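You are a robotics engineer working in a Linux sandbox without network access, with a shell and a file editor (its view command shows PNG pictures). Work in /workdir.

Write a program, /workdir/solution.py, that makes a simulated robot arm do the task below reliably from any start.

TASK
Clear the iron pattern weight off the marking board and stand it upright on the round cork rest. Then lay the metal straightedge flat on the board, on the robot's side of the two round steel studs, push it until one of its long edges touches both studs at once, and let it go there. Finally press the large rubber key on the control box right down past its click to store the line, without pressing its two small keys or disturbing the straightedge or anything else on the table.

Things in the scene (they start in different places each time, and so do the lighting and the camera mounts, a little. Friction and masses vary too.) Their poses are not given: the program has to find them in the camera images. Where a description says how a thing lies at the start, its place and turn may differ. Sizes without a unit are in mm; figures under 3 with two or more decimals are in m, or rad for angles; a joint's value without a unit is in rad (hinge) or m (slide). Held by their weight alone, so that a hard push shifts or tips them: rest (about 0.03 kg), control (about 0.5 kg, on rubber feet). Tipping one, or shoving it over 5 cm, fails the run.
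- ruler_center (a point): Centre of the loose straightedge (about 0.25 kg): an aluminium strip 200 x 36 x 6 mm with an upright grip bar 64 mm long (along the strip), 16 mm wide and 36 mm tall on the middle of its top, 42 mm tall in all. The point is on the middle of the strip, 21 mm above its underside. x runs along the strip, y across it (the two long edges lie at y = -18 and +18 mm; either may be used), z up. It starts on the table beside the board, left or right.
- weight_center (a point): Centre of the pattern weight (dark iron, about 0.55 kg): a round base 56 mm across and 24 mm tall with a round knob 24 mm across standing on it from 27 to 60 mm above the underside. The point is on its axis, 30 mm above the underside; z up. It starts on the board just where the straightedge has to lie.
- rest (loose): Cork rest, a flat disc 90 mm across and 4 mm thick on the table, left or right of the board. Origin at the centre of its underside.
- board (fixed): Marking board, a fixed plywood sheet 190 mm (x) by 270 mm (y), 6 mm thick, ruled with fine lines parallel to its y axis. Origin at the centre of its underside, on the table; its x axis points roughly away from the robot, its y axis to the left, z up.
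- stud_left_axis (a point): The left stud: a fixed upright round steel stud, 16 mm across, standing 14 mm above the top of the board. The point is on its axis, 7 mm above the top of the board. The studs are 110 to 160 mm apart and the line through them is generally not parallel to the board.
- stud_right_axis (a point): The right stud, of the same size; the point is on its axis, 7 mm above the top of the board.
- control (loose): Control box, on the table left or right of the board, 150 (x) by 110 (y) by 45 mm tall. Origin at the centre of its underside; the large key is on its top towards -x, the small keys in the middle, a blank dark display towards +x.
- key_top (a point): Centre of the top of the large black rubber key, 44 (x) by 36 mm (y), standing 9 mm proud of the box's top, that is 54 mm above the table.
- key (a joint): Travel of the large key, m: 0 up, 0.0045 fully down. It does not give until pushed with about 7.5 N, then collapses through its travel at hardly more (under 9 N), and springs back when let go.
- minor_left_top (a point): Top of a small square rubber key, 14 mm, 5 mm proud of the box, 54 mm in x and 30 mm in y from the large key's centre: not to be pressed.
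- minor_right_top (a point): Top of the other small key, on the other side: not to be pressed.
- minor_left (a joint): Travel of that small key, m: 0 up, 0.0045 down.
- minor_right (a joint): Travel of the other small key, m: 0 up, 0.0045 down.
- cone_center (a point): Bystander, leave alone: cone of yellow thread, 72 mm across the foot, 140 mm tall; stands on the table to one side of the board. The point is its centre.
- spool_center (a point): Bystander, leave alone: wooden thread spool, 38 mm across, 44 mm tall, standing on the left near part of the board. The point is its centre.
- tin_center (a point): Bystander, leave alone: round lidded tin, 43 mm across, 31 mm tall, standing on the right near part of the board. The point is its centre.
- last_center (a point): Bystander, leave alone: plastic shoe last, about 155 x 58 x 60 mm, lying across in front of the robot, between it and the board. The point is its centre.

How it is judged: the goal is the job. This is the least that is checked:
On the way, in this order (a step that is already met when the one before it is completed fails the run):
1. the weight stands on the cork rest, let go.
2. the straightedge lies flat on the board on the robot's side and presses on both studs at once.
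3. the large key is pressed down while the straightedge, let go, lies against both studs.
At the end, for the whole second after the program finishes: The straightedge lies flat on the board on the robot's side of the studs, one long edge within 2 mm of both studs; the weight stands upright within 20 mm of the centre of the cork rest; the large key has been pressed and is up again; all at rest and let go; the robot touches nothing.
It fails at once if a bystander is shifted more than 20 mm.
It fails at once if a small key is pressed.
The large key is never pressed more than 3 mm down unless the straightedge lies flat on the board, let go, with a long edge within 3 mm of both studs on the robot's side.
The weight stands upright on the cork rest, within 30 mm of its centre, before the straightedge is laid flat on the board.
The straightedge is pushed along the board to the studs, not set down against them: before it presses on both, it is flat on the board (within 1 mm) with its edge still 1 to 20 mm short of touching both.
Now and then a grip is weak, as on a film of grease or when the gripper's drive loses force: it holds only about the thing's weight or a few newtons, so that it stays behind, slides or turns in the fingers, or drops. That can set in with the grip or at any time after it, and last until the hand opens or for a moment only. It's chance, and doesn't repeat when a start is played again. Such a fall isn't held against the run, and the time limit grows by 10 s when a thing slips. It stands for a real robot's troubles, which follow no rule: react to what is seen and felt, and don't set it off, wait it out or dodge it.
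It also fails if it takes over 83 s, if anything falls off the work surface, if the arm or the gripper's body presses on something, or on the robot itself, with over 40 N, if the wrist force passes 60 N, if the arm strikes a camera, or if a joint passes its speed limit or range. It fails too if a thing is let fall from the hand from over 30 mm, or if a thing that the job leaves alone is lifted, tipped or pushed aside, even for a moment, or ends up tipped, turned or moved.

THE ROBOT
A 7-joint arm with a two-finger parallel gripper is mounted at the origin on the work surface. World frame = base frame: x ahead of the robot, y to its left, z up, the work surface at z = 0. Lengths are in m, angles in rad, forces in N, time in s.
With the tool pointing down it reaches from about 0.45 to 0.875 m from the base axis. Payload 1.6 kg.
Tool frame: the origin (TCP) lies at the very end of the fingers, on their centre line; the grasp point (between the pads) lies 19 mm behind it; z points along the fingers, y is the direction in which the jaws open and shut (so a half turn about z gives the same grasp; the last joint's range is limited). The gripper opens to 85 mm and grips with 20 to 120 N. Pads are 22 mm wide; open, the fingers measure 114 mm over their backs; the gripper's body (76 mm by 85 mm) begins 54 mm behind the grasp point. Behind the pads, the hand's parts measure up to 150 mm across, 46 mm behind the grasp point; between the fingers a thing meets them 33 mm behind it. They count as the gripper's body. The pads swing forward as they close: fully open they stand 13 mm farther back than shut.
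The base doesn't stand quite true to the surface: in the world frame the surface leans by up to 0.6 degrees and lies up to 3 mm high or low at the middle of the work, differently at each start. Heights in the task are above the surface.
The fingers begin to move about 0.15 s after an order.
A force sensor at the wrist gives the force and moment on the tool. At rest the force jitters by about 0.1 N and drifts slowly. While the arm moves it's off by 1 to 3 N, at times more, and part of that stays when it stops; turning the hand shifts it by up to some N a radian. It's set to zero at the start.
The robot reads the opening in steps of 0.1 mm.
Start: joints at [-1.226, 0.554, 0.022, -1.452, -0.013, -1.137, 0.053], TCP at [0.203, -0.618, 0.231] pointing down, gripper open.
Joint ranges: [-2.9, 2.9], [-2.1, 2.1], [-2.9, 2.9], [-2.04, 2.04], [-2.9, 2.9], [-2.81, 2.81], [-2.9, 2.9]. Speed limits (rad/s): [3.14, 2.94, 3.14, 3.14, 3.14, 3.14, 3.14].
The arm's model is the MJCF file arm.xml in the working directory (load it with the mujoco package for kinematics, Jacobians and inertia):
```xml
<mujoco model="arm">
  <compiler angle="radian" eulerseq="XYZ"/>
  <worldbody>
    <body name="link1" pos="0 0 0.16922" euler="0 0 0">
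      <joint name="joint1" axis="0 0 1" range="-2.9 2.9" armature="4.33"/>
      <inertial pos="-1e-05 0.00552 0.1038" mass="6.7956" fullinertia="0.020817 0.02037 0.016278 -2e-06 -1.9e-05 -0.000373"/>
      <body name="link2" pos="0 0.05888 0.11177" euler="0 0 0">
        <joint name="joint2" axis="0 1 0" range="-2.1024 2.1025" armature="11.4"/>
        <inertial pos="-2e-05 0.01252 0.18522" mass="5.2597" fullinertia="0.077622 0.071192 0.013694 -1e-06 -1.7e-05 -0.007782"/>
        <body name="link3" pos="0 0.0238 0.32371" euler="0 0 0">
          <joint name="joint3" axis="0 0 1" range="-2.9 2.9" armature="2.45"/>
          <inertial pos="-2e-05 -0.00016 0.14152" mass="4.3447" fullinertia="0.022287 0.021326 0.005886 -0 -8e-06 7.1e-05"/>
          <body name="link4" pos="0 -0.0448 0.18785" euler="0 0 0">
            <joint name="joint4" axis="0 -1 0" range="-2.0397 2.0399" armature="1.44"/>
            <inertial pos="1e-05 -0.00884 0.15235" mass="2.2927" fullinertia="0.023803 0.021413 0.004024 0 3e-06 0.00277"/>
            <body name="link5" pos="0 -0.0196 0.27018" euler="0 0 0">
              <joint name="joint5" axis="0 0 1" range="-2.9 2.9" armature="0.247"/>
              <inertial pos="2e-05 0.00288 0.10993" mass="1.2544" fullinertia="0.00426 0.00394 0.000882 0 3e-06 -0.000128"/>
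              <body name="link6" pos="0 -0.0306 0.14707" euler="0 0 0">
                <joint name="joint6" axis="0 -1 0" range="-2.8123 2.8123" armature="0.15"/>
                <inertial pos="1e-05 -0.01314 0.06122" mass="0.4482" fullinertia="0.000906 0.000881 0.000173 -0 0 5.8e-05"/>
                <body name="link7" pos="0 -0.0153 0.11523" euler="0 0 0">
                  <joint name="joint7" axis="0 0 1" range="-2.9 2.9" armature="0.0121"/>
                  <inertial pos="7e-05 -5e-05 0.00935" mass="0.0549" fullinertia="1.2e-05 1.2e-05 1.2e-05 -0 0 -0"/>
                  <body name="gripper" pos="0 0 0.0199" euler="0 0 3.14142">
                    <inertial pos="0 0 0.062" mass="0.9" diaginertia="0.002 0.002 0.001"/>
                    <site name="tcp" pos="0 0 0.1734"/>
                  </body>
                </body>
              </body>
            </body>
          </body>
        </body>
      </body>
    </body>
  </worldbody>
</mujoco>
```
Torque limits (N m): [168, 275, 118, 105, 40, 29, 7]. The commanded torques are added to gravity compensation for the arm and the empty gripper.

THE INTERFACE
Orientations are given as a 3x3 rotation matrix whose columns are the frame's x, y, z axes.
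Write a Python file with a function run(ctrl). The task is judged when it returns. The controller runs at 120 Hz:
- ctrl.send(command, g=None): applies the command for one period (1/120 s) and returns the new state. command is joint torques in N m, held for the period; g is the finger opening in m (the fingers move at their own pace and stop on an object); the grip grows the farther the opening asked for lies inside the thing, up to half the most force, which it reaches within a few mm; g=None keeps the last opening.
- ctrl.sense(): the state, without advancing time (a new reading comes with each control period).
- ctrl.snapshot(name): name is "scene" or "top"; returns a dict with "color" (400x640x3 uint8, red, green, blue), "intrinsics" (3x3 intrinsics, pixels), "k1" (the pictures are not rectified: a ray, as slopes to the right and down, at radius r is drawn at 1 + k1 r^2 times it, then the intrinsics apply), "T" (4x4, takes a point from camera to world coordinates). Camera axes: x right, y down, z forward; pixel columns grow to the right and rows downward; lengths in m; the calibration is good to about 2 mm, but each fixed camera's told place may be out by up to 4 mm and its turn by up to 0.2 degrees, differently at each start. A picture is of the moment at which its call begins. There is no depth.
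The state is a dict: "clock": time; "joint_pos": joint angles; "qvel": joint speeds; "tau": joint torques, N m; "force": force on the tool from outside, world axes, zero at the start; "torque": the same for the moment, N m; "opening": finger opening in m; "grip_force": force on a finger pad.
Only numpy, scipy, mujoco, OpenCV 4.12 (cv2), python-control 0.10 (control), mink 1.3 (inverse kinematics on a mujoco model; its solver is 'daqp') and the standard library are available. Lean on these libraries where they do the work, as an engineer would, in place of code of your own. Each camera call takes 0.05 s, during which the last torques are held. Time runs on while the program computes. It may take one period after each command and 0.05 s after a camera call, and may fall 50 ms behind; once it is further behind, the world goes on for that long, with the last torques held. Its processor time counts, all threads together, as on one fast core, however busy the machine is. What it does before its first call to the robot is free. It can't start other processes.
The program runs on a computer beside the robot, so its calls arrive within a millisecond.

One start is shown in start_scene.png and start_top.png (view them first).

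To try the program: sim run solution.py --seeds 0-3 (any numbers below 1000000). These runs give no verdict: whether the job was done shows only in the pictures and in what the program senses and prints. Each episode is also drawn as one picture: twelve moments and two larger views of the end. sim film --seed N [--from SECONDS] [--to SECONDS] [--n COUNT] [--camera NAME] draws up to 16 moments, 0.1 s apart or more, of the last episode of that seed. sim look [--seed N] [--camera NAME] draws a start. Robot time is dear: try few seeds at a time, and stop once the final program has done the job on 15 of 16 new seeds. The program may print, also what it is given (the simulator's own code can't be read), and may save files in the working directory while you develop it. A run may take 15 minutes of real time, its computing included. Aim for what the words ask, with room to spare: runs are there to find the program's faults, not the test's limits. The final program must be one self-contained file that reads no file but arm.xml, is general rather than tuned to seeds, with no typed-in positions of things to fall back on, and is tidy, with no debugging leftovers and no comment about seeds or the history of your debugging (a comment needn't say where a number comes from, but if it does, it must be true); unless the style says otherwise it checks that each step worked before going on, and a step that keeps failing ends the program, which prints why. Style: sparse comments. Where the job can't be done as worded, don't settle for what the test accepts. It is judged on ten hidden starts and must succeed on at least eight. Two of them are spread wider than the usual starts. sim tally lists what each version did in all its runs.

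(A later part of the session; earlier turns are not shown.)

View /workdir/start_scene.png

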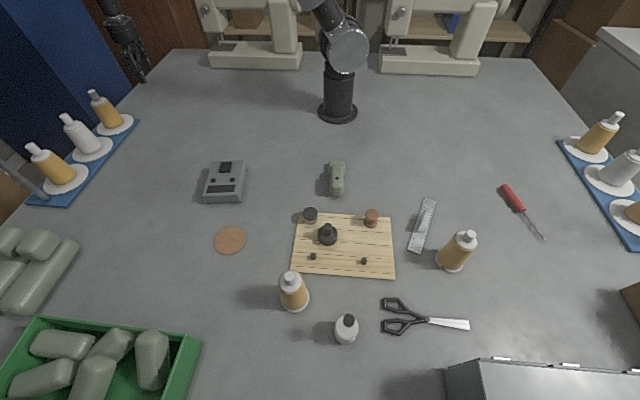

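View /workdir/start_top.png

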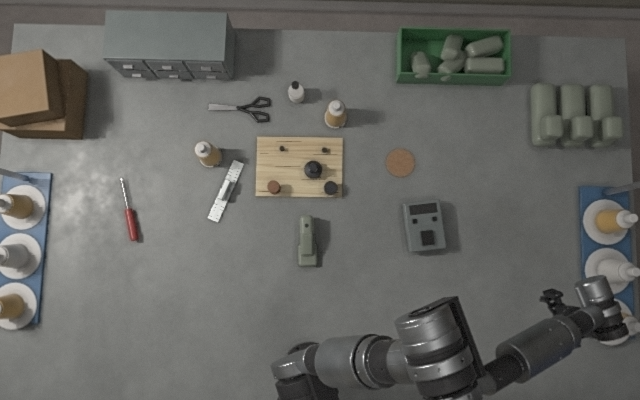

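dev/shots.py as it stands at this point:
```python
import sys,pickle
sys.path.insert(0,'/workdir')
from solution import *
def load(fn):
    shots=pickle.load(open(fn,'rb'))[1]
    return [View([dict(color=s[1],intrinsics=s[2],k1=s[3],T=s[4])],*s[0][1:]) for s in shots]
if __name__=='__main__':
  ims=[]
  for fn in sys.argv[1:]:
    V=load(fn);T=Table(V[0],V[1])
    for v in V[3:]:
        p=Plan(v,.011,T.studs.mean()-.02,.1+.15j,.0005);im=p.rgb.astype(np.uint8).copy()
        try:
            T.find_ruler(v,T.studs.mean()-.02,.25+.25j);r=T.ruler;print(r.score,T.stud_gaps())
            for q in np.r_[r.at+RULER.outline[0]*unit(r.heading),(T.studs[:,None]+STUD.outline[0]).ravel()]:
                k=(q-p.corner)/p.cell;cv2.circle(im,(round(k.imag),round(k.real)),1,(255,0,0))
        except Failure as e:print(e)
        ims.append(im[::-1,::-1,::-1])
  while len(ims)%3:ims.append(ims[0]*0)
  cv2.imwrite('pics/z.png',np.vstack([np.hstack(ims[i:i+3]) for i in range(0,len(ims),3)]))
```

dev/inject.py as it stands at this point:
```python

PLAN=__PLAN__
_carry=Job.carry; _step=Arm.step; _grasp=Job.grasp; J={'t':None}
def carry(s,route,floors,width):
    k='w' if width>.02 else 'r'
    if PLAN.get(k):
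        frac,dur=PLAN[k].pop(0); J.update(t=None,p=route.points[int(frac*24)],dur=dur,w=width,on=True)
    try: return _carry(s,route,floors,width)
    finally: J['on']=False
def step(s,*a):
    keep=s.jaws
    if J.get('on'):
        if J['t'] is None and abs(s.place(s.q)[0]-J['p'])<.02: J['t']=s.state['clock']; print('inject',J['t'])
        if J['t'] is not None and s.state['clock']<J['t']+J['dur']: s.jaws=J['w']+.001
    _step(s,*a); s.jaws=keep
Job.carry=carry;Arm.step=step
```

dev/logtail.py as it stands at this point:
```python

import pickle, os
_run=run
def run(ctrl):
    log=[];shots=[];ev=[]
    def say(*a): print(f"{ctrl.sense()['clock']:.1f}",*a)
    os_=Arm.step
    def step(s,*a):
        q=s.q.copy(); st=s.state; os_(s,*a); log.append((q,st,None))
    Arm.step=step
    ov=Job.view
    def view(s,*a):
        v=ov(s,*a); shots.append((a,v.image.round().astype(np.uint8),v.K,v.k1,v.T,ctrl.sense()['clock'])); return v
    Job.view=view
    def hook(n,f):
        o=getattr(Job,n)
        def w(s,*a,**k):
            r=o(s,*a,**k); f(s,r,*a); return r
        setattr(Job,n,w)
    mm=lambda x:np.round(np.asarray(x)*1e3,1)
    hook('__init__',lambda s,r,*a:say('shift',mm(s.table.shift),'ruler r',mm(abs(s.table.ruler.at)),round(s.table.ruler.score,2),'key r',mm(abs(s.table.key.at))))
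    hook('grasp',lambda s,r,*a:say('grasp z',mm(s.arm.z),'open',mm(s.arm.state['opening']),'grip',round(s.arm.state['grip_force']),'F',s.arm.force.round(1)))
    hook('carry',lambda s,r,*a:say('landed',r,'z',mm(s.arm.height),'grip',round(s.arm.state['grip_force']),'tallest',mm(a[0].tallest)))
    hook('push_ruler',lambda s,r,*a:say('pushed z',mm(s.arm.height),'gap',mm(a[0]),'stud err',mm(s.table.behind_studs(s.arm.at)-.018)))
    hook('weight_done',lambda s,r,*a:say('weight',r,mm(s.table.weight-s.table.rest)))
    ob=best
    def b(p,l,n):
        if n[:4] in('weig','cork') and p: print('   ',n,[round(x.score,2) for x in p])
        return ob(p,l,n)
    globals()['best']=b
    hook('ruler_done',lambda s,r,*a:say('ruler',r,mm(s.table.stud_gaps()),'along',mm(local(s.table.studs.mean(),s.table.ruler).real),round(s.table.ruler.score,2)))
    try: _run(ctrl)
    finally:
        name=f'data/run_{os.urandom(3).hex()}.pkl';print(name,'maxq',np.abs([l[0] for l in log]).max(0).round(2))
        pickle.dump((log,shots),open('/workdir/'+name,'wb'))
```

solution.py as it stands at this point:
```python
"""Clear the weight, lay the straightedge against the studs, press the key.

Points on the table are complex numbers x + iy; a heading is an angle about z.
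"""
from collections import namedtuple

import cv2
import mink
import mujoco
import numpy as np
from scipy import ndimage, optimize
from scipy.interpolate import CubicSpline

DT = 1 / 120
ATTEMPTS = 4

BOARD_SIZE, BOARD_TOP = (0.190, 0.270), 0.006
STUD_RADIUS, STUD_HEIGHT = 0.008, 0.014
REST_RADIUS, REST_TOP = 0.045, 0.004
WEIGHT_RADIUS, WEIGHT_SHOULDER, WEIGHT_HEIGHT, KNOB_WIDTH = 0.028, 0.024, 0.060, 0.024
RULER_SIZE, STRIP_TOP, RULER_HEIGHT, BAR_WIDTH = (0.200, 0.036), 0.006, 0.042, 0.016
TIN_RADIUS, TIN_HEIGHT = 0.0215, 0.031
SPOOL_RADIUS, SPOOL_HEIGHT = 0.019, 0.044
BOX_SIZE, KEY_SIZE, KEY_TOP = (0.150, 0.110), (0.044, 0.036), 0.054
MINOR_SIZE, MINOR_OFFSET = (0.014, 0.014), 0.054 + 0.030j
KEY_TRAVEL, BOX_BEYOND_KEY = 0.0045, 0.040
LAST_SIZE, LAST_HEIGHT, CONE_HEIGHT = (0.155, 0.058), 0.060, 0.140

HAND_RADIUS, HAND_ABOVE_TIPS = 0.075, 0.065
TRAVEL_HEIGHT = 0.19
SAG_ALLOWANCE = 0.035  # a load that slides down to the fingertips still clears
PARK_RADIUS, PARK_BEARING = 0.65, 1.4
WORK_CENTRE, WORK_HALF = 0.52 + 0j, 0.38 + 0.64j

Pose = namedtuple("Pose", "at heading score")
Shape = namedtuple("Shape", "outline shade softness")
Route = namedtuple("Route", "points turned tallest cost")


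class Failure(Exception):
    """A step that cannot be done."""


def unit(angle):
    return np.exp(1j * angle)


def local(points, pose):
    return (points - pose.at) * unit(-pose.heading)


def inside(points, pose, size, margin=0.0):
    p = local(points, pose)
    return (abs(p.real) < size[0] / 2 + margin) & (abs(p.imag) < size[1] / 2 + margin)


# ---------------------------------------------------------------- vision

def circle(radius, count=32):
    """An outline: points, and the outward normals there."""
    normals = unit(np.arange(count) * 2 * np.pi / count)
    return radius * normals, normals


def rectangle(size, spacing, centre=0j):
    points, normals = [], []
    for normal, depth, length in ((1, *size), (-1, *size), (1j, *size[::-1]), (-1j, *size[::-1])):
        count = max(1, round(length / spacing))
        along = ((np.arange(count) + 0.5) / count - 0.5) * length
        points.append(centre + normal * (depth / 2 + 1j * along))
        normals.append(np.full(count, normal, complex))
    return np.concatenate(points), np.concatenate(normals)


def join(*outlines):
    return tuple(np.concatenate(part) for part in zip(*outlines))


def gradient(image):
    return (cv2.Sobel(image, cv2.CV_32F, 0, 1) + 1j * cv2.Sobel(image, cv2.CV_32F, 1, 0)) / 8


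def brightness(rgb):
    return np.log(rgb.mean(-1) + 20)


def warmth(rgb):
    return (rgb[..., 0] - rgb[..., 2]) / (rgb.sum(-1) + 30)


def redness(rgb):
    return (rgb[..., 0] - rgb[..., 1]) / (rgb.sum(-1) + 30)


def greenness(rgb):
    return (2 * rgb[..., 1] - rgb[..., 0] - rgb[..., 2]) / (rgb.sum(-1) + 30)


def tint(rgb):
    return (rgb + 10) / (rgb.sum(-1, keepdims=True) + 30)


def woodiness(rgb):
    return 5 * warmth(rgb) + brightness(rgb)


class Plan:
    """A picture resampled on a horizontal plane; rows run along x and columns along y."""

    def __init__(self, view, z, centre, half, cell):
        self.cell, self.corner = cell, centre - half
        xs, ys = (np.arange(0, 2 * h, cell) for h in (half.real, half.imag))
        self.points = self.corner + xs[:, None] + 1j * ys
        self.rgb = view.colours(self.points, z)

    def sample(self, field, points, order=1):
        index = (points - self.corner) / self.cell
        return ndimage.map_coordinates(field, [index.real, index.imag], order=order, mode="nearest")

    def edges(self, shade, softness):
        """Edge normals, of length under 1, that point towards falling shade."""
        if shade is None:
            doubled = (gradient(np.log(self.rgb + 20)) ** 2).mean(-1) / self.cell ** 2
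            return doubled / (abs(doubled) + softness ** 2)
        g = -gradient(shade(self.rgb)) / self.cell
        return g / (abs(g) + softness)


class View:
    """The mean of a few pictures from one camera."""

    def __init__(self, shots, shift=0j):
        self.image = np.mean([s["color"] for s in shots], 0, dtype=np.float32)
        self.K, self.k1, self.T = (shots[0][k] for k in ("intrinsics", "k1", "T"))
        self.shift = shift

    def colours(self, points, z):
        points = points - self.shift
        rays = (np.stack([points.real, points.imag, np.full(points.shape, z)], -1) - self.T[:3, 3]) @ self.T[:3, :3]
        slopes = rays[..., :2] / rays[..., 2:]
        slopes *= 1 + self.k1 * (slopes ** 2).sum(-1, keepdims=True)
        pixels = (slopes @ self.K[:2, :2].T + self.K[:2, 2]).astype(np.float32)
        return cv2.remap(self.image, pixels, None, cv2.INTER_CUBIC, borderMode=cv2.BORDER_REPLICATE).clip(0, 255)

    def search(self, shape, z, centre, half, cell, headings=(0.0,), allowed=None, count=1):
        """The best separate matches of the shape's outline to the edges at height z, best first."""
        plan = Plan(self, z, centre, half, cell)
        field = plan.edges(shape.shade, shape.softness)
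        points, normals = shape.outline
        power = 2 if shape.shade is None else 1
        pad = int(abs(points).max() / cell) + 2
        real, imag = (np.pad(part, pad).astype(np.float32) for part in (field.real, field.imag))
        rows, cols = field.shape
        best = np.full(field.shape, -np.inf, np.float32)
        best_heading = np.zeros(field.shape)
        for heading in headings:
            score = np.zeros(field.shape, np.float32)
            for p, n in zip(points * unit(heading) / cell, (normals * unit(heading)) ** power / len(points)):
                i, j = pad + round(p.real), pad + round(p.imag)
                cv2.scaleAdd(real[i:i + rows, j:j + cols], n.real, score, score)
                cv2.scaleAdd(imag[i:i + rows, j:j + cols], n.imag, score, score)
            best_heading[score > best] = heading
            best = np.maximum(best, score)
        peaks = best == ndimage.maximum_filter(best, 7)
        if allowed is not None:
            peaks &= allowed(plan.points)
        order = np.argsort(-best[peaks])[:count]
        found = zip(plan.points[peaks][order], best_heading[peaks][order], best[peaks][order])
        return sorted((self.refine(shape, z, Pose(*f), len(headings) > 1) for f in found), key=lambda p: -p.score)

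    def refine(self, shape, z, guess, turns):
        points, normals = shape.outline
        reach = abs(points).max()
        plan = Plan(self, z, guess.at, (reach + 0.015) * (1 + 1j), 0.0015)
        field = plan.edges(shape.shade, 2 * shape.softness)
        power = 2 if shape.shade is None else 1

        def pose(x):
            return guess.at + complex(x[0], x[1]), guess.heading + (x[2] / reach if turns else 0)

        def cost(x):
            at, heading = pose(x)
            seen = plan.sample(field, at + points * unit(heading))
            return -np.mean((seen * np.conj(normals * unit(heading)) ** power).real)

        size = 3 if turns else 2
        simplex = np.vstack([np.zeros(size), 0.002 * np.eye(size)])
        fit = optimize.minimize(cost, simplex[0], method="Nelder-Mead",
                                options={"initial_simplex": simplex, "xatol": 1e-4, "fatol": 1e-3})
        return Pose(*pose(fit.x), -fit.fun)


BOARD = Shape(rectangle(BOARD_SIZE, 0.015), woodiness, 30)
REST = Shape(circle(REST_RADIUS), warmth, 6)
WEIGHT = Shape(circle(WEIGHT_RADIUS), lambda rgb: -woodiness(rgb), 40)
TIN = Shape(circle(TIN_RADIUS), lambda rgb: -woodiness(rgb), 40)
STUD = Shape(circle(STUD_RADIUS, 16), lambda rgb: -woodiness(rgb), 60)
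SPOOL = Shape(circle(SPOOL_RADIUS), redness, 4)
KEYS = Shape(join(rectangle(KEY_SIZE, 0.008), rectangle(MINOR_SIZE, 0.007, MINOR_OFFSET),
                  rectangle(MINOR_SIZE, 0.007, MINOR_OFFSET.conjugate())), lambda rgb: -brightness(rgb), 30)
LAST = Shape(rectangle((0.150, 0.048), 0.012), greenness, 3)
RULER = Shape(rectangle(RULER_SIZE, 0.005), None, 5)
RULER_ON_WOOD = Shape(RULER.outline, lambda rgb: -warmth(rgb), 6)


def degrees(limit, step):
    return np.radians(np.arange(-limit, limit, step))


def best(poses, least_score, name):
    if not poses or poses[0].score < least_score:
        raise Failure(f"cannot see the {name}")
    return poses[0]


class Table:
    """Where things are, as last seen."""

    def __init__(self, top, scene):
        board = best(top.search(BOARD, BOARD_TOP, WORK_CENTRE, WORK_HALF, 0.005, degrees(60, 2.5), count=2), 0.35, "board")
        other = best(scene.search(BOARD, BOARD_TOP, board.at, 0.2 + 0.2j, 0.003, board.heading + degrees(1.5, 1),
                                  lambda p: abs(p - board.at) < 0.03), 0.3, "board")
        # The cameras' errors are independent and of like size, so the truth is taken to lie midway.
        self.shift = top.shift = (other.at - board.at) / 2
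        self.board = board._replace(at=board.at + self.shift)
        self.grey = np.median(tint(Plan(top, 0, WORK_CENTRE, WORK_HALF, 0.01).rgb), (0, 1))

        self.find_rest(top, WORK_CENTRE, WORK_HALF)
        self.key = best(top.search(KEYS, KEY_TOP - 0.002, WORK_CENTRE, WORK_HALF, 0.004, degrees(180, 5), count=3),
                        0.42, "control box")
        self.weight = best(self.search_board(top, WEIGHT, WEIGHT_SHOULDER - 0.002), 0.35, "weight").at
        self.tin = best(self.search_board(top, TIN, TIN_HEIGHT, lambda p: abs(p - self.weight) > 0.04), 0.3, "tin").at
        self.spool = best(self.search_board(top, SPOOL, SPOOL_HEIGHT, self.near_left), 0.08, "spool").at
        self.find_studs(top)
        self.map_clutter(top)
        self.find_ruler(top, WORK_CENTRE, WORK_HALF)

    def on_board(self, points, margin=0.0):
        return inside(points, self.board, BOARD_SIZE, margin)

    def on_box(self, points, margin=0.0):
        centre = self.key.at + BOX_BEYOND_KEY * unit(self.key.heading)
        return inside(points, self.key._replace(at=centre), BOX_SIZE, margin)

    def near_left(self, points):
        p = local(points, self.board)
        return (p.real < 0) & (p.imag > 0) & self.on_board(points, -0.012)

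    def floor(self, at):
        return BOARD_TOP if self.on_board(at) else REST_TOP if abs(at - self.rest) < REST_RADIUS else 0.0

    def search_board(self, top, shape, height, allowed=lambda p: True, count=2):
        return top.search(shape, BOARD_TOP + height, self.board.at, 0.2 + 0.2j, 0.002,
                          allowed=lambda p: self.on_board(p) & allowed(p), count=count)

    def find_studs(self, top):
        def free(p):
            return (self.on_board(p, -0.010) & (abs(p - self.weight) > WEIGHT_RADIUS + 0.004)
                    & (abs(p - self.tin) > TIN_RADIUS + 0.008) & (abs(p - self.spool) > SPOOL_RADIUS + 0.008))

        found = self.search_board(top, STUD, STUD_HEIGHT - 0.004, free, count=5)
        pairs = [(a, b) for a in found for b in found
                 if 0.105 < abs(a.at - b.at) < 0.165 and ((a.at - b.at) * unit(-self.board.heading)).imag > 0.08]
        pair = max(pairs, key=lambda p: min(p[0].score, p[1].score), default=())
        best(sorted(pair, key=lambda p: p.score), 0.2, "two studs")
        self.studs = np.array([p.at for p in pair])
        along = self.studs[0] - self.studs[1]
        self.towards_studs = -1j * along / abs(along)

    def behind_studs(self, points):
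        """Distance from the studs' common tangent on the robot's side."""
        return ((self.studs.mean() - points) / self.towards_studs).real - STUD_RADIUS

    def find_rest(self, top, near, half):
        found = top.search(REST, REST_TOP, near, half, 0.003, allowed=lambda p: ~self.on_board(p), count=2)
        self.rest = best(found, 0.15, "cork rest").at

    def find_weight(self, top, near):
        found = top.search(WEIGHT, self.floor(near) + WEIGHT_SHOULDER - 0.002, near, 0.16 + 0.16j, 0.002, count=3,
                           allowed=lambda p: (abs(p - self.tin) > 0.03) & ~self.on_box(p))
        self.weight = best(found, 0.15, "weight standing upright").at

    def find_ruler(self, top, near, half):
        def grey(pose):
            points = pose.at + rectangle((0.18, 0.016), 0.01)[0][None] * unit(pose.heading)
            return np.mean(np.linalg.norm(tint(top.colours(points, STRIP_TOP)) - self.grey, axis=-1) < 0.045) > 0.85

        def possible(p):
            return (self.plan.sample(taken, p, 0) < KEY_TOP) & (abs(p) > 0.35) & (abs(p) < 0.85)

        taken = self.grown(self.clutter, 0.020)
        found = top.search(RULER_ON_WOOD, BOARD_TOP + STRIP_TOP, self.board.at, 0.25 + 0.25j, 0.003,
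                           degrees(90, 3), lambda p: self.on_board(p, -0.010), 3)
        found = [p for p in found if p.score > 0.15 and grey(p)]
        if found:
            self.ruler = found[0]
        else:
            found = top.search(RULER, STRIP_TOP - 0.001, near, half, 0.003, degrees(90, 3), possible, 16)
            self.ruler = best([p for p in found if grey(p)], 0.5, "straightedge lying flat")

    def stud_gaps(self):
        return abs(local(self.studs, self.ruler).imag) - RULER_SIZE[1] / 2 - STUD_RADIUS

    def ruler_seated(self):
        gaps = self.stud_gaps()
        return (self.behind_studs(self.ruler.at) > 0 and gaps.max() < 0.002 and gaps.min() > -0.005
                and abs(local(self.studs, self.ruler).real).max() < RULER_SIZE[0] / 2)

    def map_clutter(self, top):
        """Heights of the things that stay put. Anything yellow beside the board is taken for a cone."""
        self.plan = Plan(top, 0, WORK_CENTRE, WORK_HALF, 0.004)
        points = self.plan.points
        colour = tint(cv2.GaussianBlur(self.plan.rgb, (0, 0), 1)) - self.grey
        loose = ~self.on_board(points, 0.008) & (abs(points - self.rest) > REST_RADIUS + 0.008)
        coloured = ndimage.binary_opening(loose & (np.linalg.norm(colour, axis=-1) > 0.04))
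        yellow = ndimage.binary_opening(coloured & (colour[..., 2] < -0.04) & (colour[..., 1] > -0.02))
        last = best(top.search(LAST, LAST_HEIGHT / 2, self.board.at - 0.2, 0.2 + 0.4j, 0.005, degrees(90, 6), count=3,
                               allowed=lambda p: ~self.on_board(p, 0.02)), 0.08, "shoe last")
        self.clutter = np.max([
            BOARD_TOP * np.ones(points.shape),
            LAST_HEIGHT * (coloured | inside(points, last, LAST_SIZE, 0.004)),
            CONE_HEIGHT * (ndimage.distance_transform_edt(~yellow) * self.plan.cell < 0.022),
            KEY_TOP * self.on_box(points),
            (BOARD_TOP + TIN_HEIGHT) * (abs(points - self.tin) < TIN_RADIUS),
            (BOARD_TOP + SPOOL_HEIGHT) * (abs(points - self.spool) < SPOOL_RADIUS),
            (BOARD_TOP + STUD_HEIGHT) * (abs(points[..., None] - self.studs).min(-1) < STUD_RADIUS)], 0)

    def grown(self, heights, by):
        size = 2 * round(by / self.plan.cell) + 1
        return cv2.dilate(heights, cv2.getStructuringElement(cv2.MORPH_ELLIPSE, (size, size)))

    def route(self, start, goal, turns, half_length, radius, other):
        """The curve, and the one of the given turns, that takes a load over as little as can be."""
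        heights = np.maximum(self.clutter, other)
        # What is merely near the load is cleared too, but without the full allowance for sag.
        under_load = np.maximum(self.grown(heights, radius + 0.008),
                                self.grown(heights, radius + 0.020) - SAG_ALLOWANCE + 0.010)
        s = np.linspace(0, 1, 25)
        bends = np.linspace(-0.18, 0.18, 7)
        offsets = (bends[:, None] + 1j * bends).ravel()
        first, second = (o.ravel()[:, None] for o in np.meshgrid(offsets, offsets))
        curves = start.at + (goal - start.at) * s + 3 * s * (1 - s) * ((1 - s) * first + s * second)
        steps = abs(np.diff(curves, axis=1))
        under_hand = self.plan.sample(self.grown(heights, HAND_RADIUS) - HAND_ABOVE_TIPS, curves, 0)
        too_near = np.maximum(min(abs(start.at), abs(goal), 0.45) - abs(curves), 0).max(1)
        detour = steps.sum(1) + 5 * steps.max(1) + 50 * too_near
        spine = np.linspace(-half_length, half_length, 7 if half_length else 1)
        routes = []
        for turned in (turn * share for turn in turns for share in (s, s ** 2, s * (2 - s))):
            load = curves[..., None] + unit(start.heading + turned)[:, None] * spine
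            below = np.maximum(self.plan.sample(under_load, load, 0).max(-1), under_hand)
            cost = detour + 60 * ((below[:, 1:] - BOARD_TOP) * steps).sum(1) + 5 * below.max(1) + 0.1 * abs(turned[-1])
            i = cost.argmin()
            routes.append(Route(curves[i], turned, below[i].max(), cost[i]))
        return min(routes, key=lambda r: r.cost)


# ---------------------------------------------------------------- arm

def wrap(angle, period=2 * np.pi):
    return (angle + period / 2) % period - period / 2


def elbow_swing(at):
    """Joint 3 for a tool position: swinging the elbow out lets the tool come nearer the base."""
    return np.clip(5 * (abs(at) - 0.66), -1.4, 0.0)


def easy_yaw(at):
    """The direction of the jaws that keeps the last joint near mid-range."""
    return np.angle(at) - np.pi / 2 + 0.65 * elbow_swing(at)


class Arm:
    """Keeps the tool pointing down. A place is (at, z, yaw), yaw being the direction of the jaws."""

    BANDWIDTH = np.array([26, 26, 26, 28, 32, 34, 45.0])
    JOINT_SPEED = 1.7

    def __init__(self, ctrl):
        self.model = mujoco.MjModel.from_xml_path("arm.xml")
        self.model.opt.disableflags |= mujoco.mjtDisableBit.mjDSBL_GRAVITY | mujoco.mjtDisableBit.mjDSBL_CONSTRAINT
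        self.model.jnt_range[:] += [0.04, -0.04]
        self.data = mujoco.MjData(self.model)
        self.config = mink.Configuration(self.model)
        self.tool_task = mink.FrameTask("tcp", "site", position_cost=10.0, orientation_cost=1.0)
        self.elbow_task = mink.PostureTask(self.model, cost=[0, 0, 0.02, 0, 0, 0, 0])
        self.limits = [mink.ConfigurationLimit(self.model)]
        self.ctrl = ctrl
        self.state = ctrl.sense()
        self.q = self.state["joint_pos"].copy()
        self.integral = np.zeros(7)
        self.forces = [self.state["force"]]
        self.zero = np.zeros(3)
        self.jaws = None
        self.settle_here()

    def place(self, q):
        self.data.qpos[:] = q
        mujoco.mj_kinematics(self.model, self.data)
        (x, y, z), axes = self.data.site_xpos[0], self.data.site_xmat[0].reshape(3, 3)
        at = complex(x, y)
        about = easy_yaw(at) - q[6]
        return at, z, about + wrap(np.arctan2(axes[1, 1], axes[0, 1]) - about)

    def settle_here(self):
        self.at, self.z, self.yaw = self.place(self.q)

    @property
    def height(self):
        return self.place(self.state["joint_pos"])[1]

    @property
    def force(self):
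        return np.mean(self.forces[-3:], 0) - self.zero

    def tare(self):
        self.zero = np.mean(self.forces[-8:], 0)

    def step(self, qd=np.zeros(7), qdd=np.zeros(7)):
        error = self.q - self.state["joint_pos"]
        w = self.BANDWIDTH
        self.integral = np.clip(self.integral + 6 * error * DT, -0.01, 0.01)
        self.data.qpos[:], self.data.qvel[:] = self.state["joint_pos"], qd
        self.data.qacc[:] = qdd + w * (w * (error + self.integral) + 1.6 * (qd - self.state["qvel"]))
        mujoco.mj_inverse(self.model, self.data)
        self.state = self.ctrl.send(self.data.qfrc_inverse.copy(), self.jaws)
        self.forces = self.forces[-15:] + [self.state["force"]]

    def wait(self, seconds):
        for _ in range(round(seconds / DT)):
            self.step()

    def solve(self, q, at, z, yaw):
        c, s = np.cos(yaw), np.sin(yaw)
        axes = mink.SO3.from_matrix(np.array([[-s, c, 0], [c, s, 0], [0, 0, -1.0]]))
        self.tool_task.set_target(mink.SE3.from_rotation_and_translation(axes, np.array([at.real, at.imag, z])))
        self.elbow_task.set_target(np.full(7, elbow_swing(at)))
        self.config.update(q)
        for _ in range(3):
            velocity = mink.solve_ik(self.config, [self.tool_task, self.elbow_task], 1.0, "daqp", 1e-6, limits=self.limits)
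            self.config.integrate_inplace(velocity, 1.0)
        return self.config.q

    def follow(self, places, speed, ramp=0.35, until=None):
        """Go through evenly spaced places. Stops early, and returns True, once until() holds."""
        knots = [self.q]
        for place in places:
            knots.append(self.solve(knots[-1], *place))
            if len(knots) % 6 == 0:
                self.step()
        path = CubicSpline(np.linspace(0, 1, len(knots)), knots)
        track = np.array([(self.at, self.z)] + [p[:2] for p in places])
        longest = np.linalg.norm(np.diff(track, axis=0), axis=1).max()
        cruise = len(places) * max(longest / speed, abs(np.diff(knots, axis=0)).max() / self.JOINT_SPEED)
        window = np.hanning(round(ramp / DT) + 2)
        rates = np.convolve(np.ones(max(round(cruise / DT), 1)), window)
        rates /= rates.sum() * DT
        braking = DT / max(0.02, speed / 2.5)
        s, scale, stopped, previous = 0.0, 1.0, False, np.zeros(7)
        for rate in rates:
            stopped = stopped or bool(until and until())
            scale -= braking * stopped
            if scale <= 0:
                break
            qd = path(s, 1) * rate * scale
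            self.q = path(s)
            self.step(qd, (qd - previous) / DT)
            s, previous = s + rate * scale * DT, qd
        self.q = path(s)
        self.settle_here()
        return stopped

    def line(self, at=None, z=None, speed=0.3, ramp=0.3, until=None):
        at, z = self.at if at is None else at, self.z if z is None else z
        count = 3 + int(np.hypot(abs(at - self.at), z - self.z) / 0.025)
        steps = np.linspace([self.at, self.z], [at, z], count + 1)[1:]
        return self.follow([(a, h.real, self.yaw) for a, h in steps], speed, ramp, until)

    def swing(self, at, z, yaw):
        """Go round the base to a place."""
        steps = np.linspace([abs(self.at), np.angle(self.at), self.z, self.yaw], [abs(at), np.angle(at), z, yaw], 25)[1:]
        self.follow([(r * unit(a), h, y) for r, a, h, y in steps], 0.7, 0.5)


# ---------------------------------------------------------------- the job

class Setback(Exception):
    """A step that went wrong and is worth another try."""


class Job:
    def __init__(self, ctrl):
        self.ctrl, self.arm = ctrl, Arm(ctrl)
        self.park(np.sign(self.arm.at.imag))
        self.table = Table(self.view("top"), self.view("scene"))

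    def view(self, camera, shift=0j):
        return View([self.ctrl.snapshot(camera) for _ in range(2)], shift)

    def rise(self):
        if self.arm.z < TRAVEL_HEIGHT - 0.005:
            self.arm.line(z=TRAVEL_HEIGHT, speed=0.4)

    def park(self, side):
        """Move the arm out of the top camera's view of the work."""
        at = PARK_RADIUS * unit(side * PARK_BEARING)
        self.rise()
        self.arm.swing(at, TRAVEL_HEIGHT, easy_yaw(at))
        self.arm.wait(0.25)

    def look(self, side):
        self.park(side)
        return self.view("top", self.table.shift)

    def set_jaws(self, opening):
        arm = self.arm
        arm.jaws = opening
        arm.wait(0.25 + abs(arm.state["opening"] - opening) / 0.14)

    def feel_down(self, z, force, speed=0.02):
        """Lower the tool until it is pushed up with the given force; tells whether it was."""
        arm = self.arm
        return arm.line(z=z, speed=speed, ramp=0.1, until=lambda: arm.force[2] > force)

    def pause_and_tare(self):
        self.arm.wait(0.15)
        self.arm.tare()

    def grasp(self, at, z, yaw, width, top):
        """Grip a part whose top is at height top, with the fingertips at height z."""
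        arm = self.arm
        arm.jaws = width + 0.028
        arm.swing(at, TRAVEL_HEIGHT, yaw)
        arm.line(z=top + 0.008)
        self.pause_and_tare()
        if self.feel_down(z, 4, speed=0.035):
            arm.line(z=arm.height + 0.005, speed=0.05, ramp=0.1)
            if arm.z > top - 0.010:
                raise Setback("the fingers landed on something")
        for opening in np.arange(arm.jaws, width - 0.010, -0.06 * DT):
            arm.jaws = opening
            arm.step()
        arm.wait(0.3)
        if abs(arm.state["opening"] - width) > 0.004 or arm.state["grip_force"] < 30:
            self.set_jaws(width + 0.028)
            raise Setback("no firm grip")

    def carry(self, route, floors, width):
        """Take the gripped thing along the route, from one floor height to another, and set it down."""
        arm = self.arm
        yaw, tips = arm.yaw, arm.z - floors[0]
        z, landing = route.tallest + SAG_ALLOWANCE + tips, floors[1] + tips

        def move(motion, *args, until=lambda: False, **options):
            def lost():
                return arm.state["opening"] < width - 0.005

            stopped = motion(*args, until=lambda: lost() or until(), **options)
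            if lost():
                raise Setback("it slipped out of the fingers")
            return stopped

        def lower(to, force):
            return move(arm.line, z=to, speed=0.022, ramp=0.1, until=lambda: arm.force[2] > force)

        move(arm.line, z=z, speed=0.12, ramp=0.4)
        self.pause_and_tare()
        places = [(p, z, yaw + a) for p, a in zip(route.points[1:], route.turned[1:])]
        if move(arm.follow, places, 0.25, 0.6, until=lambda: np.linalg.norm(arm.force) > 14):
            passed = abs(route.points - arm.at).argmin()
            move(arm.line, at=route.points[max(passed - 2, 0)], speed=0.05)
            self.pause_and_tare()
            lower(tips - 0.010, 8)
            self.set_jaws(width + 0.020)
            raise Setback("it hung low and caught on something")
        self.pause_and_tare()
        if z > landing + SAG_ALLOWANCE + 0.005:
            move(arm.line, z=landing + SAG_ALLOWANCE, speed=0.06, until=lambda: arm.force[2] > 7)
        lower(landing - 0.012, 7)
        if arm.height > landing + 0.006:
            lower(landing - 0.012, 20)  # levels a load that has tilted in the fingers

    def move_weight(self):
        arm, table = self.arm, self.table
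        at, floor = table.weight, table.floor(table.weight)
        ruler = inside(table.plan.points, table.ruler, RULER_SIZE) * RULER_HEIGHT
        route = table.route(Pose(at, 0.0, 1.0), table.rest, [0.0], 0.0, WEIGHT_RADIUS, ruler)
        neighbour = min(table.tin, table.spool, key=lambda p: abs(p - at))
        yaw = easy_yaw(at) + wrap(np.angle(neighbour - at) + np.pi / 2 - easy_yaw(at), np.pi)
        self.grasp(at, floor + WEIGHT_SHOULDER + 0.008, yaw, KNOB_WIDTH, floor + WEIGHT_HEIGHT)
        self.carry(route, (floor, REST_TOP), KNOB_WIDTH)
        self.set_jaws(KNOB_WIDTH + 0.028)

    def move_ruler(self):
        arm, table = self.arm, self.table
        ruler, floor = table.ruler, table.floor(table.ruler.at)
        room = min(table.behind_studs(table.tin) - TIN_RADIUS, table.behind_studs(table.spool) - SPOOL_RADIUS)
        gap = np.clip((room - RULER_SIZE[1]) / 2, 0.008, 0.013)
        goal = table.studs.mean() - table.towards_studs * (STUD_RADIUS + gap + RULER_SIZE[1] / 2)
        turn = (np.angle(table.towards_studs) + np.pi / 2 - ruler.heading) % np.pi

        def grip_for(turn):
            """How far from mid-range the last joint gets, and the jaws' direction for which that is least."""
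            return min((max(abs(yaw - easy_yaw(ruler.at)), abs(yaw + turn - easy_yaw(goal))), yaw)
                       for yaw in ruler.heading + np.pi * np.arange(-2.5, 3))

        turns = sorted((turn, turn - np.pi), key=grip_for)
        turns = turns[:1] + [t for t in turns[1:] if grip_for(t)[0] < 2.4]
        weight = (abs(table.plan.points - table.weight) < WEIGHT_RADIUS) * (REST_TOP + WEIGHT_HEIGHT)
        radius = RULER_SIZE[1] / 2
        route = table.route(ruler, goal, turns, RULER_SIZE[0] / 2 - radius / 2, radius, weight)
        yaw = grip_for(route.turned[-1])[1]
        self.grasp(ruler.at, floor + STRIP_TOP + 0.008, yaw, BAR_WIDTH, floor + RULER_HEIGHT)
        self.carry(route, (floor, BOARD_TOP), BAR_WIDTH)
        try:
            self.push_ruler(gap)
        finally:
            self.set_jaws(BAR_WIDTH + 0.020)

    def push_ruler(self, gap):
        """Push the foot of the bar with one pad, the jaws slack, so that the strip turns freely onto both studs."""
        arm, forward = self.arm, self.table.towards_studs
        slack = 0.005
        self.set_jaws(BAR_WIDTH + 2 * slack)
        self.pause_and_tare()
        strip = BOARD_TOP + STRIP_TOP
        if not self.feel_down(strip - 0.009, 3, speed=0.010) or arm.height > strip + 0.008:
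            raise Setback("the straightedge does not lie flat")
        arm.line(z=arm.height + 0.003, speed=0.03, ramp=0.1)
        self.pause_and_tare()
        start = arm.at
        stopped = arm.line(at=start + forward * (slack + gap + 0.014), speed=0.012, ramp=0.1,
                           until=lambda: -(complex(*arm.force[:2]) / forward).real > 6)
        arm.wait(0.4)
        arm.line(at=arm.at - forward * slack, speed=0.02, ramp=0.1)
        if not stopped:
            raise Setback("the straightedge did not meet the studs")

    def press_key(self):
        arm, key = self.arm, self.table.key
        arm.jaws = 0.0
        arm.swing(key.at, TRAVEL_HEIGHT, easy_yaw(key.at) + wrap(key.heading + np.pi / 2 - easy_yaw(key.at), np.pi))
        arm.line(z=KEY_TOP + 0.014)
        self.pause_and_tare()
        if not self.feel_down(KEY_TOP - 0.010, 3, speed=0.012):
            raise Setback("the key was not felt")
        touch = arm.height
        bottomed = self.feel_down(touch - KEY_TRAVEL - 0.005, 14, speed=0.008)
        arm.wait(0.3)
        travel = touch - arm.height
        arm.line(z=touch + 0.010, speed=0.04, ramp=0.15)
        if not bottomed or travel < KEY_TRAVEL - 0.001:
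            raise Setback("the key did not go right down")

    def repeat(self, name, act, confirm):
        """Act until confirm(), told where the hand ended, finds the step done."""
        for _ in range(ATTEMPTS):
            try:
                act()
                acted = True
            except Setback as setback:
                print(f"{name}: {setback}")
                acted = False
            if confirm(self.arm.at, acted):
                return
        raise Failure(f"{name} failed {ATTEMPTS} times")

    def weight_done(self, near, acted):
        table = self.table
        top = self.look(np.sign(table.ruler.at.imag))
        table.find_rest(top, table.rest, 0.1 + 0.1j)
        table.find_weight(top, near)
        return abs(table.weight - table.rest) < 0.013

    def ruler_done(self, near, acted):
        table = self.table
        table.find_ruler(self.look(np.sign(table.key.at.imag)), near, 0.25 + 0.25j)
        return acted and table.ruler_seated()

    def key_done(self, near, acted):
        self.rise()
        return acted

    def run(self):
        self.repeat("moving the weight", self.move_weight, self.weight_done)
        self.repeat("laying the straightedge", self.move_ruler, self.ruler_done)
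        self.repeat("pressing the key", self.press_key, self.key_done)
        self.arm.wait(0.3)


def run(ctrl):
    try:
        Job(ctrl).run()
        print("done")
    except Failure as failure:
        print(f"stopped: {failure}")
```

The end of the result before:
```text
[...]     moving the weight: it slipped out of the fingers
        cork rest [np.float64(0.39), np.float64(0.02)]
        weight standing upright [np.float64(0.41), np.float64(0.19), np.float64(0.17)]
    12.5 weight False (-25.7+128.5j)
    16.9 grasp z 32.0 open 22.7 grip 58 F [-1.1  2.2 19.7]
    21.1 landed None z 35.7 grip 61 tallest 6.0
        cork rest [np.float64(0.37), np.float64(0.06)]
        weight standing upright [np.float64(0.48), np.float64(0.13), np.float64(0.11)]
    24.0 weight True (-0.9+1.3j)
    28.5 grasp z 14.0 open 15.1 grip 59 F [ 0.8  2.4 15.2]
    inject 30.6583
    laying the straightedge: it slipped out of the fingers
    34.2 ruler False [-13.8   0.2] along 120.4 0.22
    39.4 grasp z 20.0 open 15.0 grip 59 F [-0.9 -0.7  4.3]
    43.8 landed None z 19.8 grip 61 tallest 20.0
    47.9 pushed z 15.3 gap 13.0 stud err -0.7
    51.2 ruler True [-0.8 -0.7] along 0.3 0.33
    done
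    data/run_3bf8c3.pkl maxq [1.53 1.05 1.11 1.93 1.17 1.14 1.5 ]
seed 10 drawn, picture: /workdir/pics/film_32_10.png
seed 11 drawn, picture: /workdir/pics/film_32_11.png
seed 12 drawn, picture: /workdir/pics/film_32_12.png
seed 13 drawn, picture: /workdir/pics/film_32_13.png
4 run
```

```bash
cd /workdir; python - <<'E'
import sys;sys.path.insert(0,'dev')
from shots import *
V=load('data/run_fc0e76.pkl');T=Table(V[0],V[1]);v=V[4];T.find_ruler(v,T.board.at+.15j,.25+.25j);r=T.ruler
print(abs(r.at-T.rest),abs(r.at-T.spool))
p=Plan(v,.011,r.at,.15+.2j,.0005);im=p.rgb.astype(np.uint8).copy()
for q in r.at+RULER.outline[0]*unit(r.heading):
    k=(q-p.corner)/p.cell;cv2.circle(im,(round(k.imag),round(k.real)),1,(255,0,0))
cv2.imwrite('pics/z.png',im[::-1,::-1,::-1])
E
sim film --seed 11 --from 30.6 --to 38 --n 16
```

View /workdir/pics/z.png

View /workdir/pics/film_32_11.png

```text
0.12586394780402108 0.04685593186978677
picture: /workdir/pics/part_0_11.png
```

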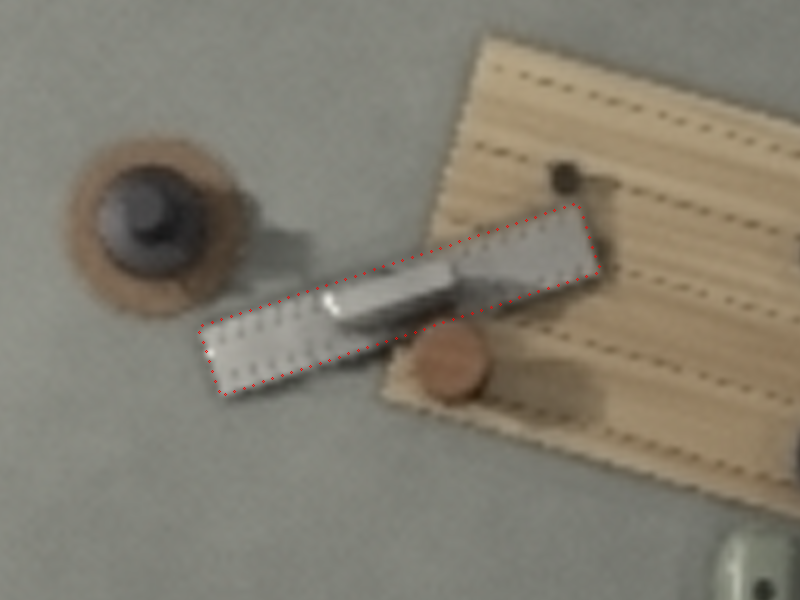

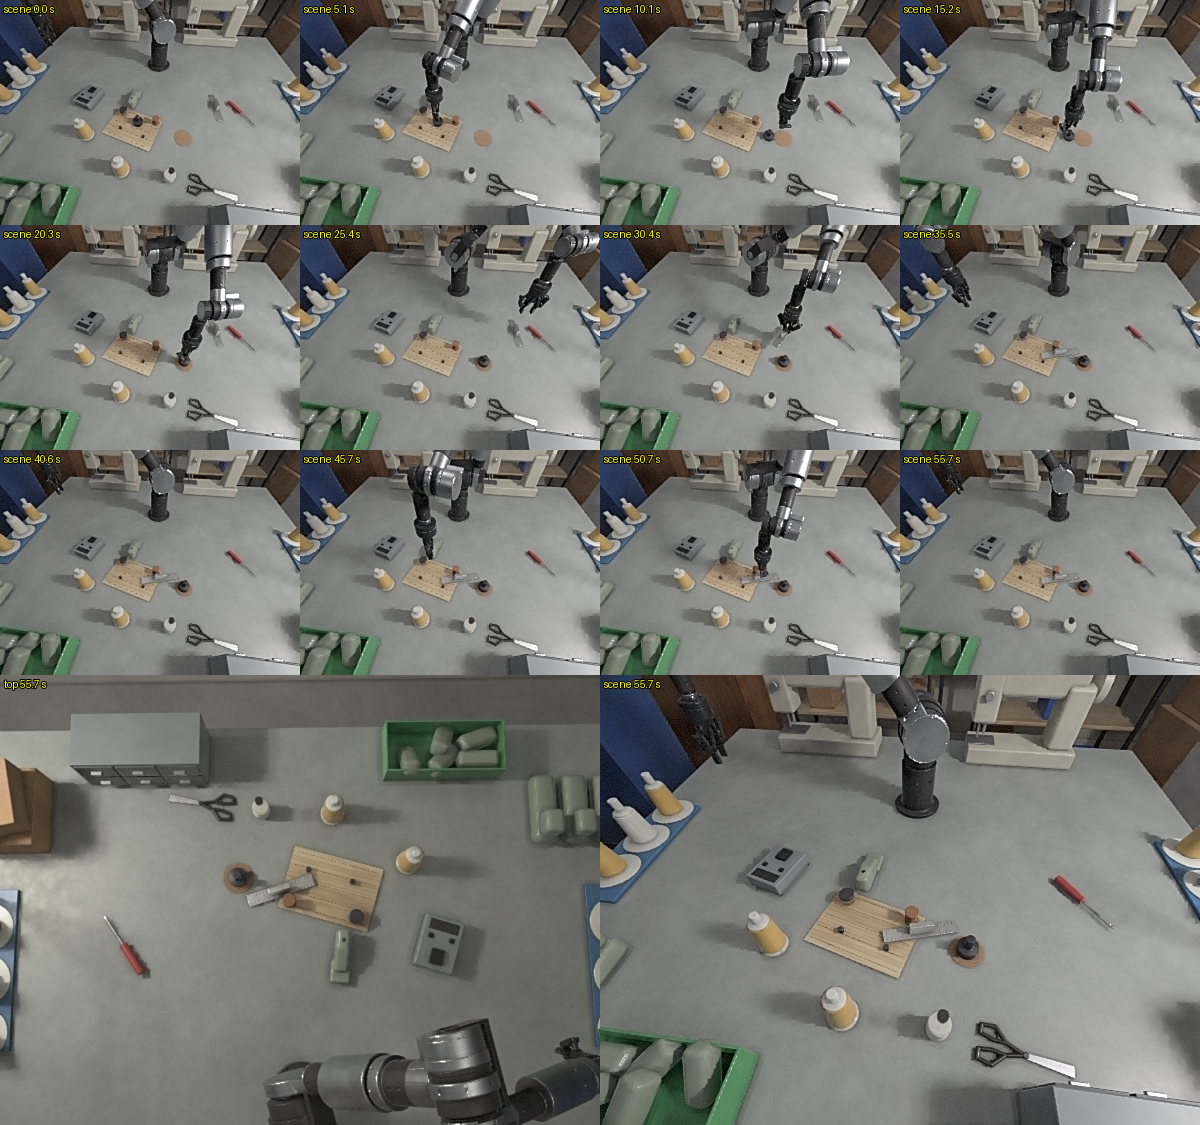

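```bash
cd /workdir; python - <<'E'
s=open('solution.py').read()
def rep(a,b):
    global s
    assert s.count(a)==1,a
    s=s.replace(a,b)
rep("RULER_SIZE, STRIP_TOP, RULER_HEIGHT, BAR_WIDTH = (0.200, 0.036), 0.006, 0.042, 0.016","RULER_SIZE, STRIP_TOP, RULER_HEIGHT = (0.200, 0.036), 0.006, 0.042\nBAR_LENGTH, BAR_WIDTH = 0.064, 0.016")
rep("HAND_RADIUS, HAND_ABOVE_TIPS = 0.075, 0.065","HAND_RADIUS, HAND_ABOVE_TIPS, FULLY_OPEN = 0.075, 0.065, 0.085\nFINGER_ROOM = (0.034, 0.086)  # taken by the fingers astride the bar, along and across it")
rep("        arm.jaws = width + 0.028\n","        wide = arm.jaws = min(width + 0.028, FULLY_OPEN)\n        self.rise()\n")
rep("np.arange(arm.jaws, width","np.arange(wide, width")
rep("            self.set_jaws(width + 0.028)\n","            self.set_jaws(wide)\n")
a=s.index("    def move_ruler");b=s.index("    def push_ruler")
s=s[:a]+'''    def move_ruler(self):
        table = self.table
        ruler, floor, points = table.ruler, table.floor(table.ruler.at), table.plan.points
        room = min(table.behind_studs(table.tin) - TIN_RADIUS, table.behind_studs(table.spool) - SPOOL_RADIUS)
        gap = np.clip((room - RULER_SIZE[1]) / 2, 0.008, 0.013)
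        goal = table.studs.mean() - table.towards_studs * (STUD_RADIUS + gap + RULER_SIZE[1] / 2)
        weight = (abs(points - table.weight) < WEIGHT_RADIUS) * (REST_TOP + WEIGHT_HEIGHT)
        # With no room for a finger beside the bar, it is taken by its ends.
        by_ends = np.maximum(table.clutter, weight)[inside(points, ruler, FINGER_ROOM)].max() > BOARD_TOP + STUD_HEIGHT

        def grip_for(turn):
            """How far from mid-range the last joint gets, and the jaws' direction for which that is least."""
            return min((max(abs(yaw - easy_yaw(ruler.at)), abs(yaw + turn - easy_yaw(goal))), yaw)
                       for yaw in ruler.heading + np.pi * (np.arange(-3, 3) + (0 if by_ends else 0.5)))

        forward = np.angle(table.towards_studs)
        turn = (forward + np.pi / 2 - ruler.heading) % np.pi
        turns = sorted((turn, turn - np.pi), key=grip_for)
        turns = turns[:1] + [t for t in turns[1:] if grip_for(t)[0] < 2.4]
        radius = RULER_SIZE[1] / 2
        route = table.route(ruler, goal, turns, RULER_SIZE[0] / 2 - radius / 2, radius, weight)
        width, tips = (BAR_LENGTH, STRIP_TOP + 0.003) if by_ends else (BAR_WIDTH, STRIP_TOP + 0.008)
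        self.grasp(ruler.at, floor + tips, grip_for(route.turned[-1])[1], width, floor + RULER_HEIGHT)
        self.carry(route, (floor, BOARD_TOP), width)
        if by_ends:
            self.set_jaws(FULLY_OPEN)
            self.grasp(goal, BOARD_TOP + STRIP_TOP + 0.008, nearest_yaw(goal, forward), BAR_WIDTH, BOARD_TOP + RULER_HEIGHT)
        try:
            self.push_ruler(gap)
        finally:
            self.set_jaws(BAR_WIDTH + 0.020)

'''+s[b:]
rep('''class Arm:''','''def nearest_yaw(at, direction):
    return easy_yaw(at) + wrap(direction - easy_yaw(at), np.pi)


class Arm:''')
rep("easy_yaw(at) + wrap(np.angle(neighbour - at) + np.pi / 2 - easy_yaw(at), np.pi)","nearest_yaw(at, np.angle(neighbour - at) + np.pi / 2)")
rep("easy_yaw(key.at) + wrap(key.heading + np.pi / 2 - easy_yaw(key.at), np.pi)","nearest_yaw(key.at, key.heading + np.pi / 2)")
rep("        arm, table = self.arm, self.table\n        at, floor","        table = self.table\n        at, floor")
rep("        wide = arm.jaws = min(width + 0.028, FULLY_OPEN)\n        self.rise()\n","        self.rise()\n        wide = arm.jaws = min(width + 0.028, FULLY_OPEN)\n")
rep("            self.set_jaws(width + 0.020)\n            raise Setback(\"it hung","            self.set_jaws(width + 0.020)\n            raise Setback(\"it hung")
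open('solution.py','w').write(s)
E
sed -i "s/k='w' if width>.02 else 'r'/k='w' if width==.024 else 'r'/" dev/inject.py
sed -i "s/if n\[:4\] in('weig','cork') and p/if n[:8] in('weight s',) and p and p[0].score<.35/" dev/logtail.py
cat > dev/inj.sh <<'E'
(cat solution.py; sed "s/__PLAN__/$1/" dev/inject.py; cat dev/logtail.py) > dev/injected.py; sim run dev/injected.py --seeds $2
E
bash dev/inj.sh "{'r':[(.6,.3)]}" 11;  bash dev/inj.sh "{'w':[(.2,.07)],'r':[(.3,.075)]}" 14-15; bash dev/inj.sh "{'w':[(.3,.3)],'r':[(.8,.3)]}" 7-8
```

```text
seed 11: ran (57.4 s, 1.19 s of it while the program computed)
  peaks (forces smoothed over 0.04 s; joint_speed as a share of its limit): {'wrist_N': 22.74, 'joint_speed': 0.55}
  printed:
    2.7 shift (2.6+0.2j) ruler r 529.7 0.86 key r 531.6
    7.3 grasp z 38.0 open 22.6 grip 58 F [-1.1  0.8 19.5]
    12.7 landed None z 35.6 grip 61 tallest 20.0
    15.8 weight True (-4.4-0.6j)
    20.0 grasp z 14.0 open 14.9 grip 59 F [-2.3 -1.3 17.7]
    inject 22.8333
    laying the straightedge: it slipped out of the fingers
    26.5 ruler False [ 9.7 -0.1] along 142.3 0.72
    31.5 grasp z 15.0 open 63.0 grip 60 F [-2.1  0.  22.4]
    36.7 landed None z 15.8 grip 68 tallest 39.0
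    42.3 grasp z 20.0 open 15.0 grip 59 F [-1.   2.6 13.5]
    47.0 pushed z 12.9 gap 13.0 stud err -4.5
    50.2 ruler True [-0.6 -0.3] along 1.4 0.39
    done
    data/run_6c1e2c.pkl maxq [1.47 0.9  0.83 1.82 0.82 1.14 1.68]
seed 11 drawn, picture: /workdir/pics/film_33_11.png
1 run
seed 14: stopped at 14.37 s: the force at the wrist passed 60 N (14.37 s, 0.59 s of it while the program computed)
  peaks (forces smoothed over 0.04 s; joint_speed as a share of its limit): {'wrist_N': 68.98, 'joint_speed': 0.37}
  printed:
    2.6 shift (0.7-0.2j) ruler r 453.7 0.77 key r 490.5
    7.3 grasp z 38.0 open 22.7 grip 58 F [ 1.  -0.8 14.2]
    inject 8.6833
    moving the weight: it slipped out of the fingers
        weight standing upright [np.float64(0.23), np.float64(0.17), np.float64(0.12)]
    11.8 weight False (119.5-270.6j)
    data/run_c2fcc1.pkl maxq [1.47 0.91 0.28 1.64 0.26 1.24 1.49]
seed 15: ran (58.83 s, 1.24 s of it while the program computed)
  peaks (forces smoothed over 0.04 s; joint_speed as a share of its limit): {'wrist_N': 19.31, 'joint_speed': 0.52}
  printed:
    2.6 shift (2-1.4j) ruler r 486.6 0.91 key r 424.0
    7.4 grasp z 38.0 open 22.4 grip 58 F [ 1.2 -1.2 18.4]
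    inject 8.7583
    moving the weight: it slipped out of the fingers
    11.8 weight False (94.6+263.7j)
    16.5 grasp z 32.0 open 22.6 grip 58 F [ 0.4  0.7 13.4]
    21.1 landed None z 33.7 grip 60 tallest 6.0
    24.0 weight True (-1.3+6j)
    28.6 grasp z 14.0 open 14.9 grip 59 F [ 0.9  1.  13.6]
    inject 30.1667
    laying the straightedge: it slipped out of the fingers
    34.0 ruler False [-10.7  -2.1] along 209.0 0.85
    39.4 grasp z 14.0 open 15.0 grip 59 F [-0.9  1.4 12.3]
    43.7 landed None z 20.1 grip 60 tallest 6.0
    48.2 pushed z 12.4 gap 13.0 stud err -2.3
    51.6 ruler True [-1.2 -1.3] along 1.6 0.37
    done
    data/run_21ffaa.pkl maxq [1.56 1.12 1.18 1.96 1.25 1.14 1.6 ]
seed 14 drawn, picture: /workdir/pics/film_35_14.png
seed 15 drawn, picture: /workdir/pics/film_35_15.png
2 run
seed 7: ran (74.67 s, 1.29 s of it while the program computed)
  peaks (forces smoothed over 0.04 s; joint_speed as a share of its limit): {'wrist_N': 18.27, 'joint_speed': 0.5}
  printed:
    2.6 shift (-0.9+1.2j) ruler r 524.4 0.92 key r 517.6
    7.4 grasp z 38.0 open 22.7 grip 58 F [-0.1  0.4 17.8]
    inject 8.8417
    moving the weight: it slipped out of the fingers
    12.0 weight False (-0.2-82.5j)
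    moving the weight: no firm grip
    19.7 weight False (-1-82j)
    24.3 grasp z 32.0 open 22.8 grip 58 F [-1.4  0.6 15.8]
    28.0 landed None z 36.9 grip 61 tallest 6.0
    31.0 weight True (-1.6-0.1j)
    35.2 grasp z 14.0 open 15.2 grip 59 F [-1.9 -0.2 14.1]
    inject 38.5333
    laying the straightedge: it slipped out of the fingers
    42.0 ruler False [29.5  2.4] along 74.1 0.33
    laying the straightedge: no firm grip
    50.5 ruler False [30.9  3.8] along 74.3 0.33
    55.5 grasp z 20.0 open 15.1 grip 58 F [-1.   0.5 14.2]
    59.9 landed None z 19.6 grip 62 tallest 25.0
    64.0 pushed z 16.7 gap 13.0 stud err -2.8
    67.3 ruler True [-0.9 -0.7] along 0.6 0.34
    done
    data/run_95eb72.pkl maxq [1.47 0.93 0.98 1.88 0.99 1.14 1.51]
seed 8: ran (60.07 s, 1.08 s of it while the program computed)
  peaks (forces smoothed over 0.04 s; joint_speed as a share of its limit): {'wrist_N': 36.98, 'joint_speed': 0.54}
  printed:
    2.6 shift (2.2+0.8j) ruler r 538.0 0.93 key r 436.3
    7.4 grasp z 38.0 open 22.7 grip 58 F [-2.3 -0.4 17.8]
    inject 8.7333
    moving the weight: it slipped out of the fingers
    12.3 weight False (-36.2-68.8j)
    17.2 grasp z 32.0 open 23.9 grip 58 F [-7.3  3.7 34.5]
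    21.1 landed None z 34.3 grip 56 tallest 6.0
    24.7 weight True (0.9-4.2j)
    28.9 grasp z 14.0 open 15.1 grip 59 F [-0.6  1.8 15.3]
    inject 32.3333
    laying the straightedge: it slipped out of the fingers
    35.9 ruler False [58.2 34.1] along -13.3 0.36
    40.9 grasp z 20.0 open 15.1 grip 59 F [-1.4  1.  14.3]
    45.2 landed None z 19.9 grip 61 tallest 25.0
    49.3 pushed z 14.7 gap 13.0 stud err 0.4
    52.7 ruler True [-0.6 -0.3] along -0.9 0.36
    done
    data/run_793318.pkl maxq [1.47 1.07 1.12 1.94 1.19 1.14 2.26]
seed 7 drawn, picture: /workdir/pics/film_37_7.png
seed 8 drawn, picture: /workdir/pics/film_37_8.png
2 run
```

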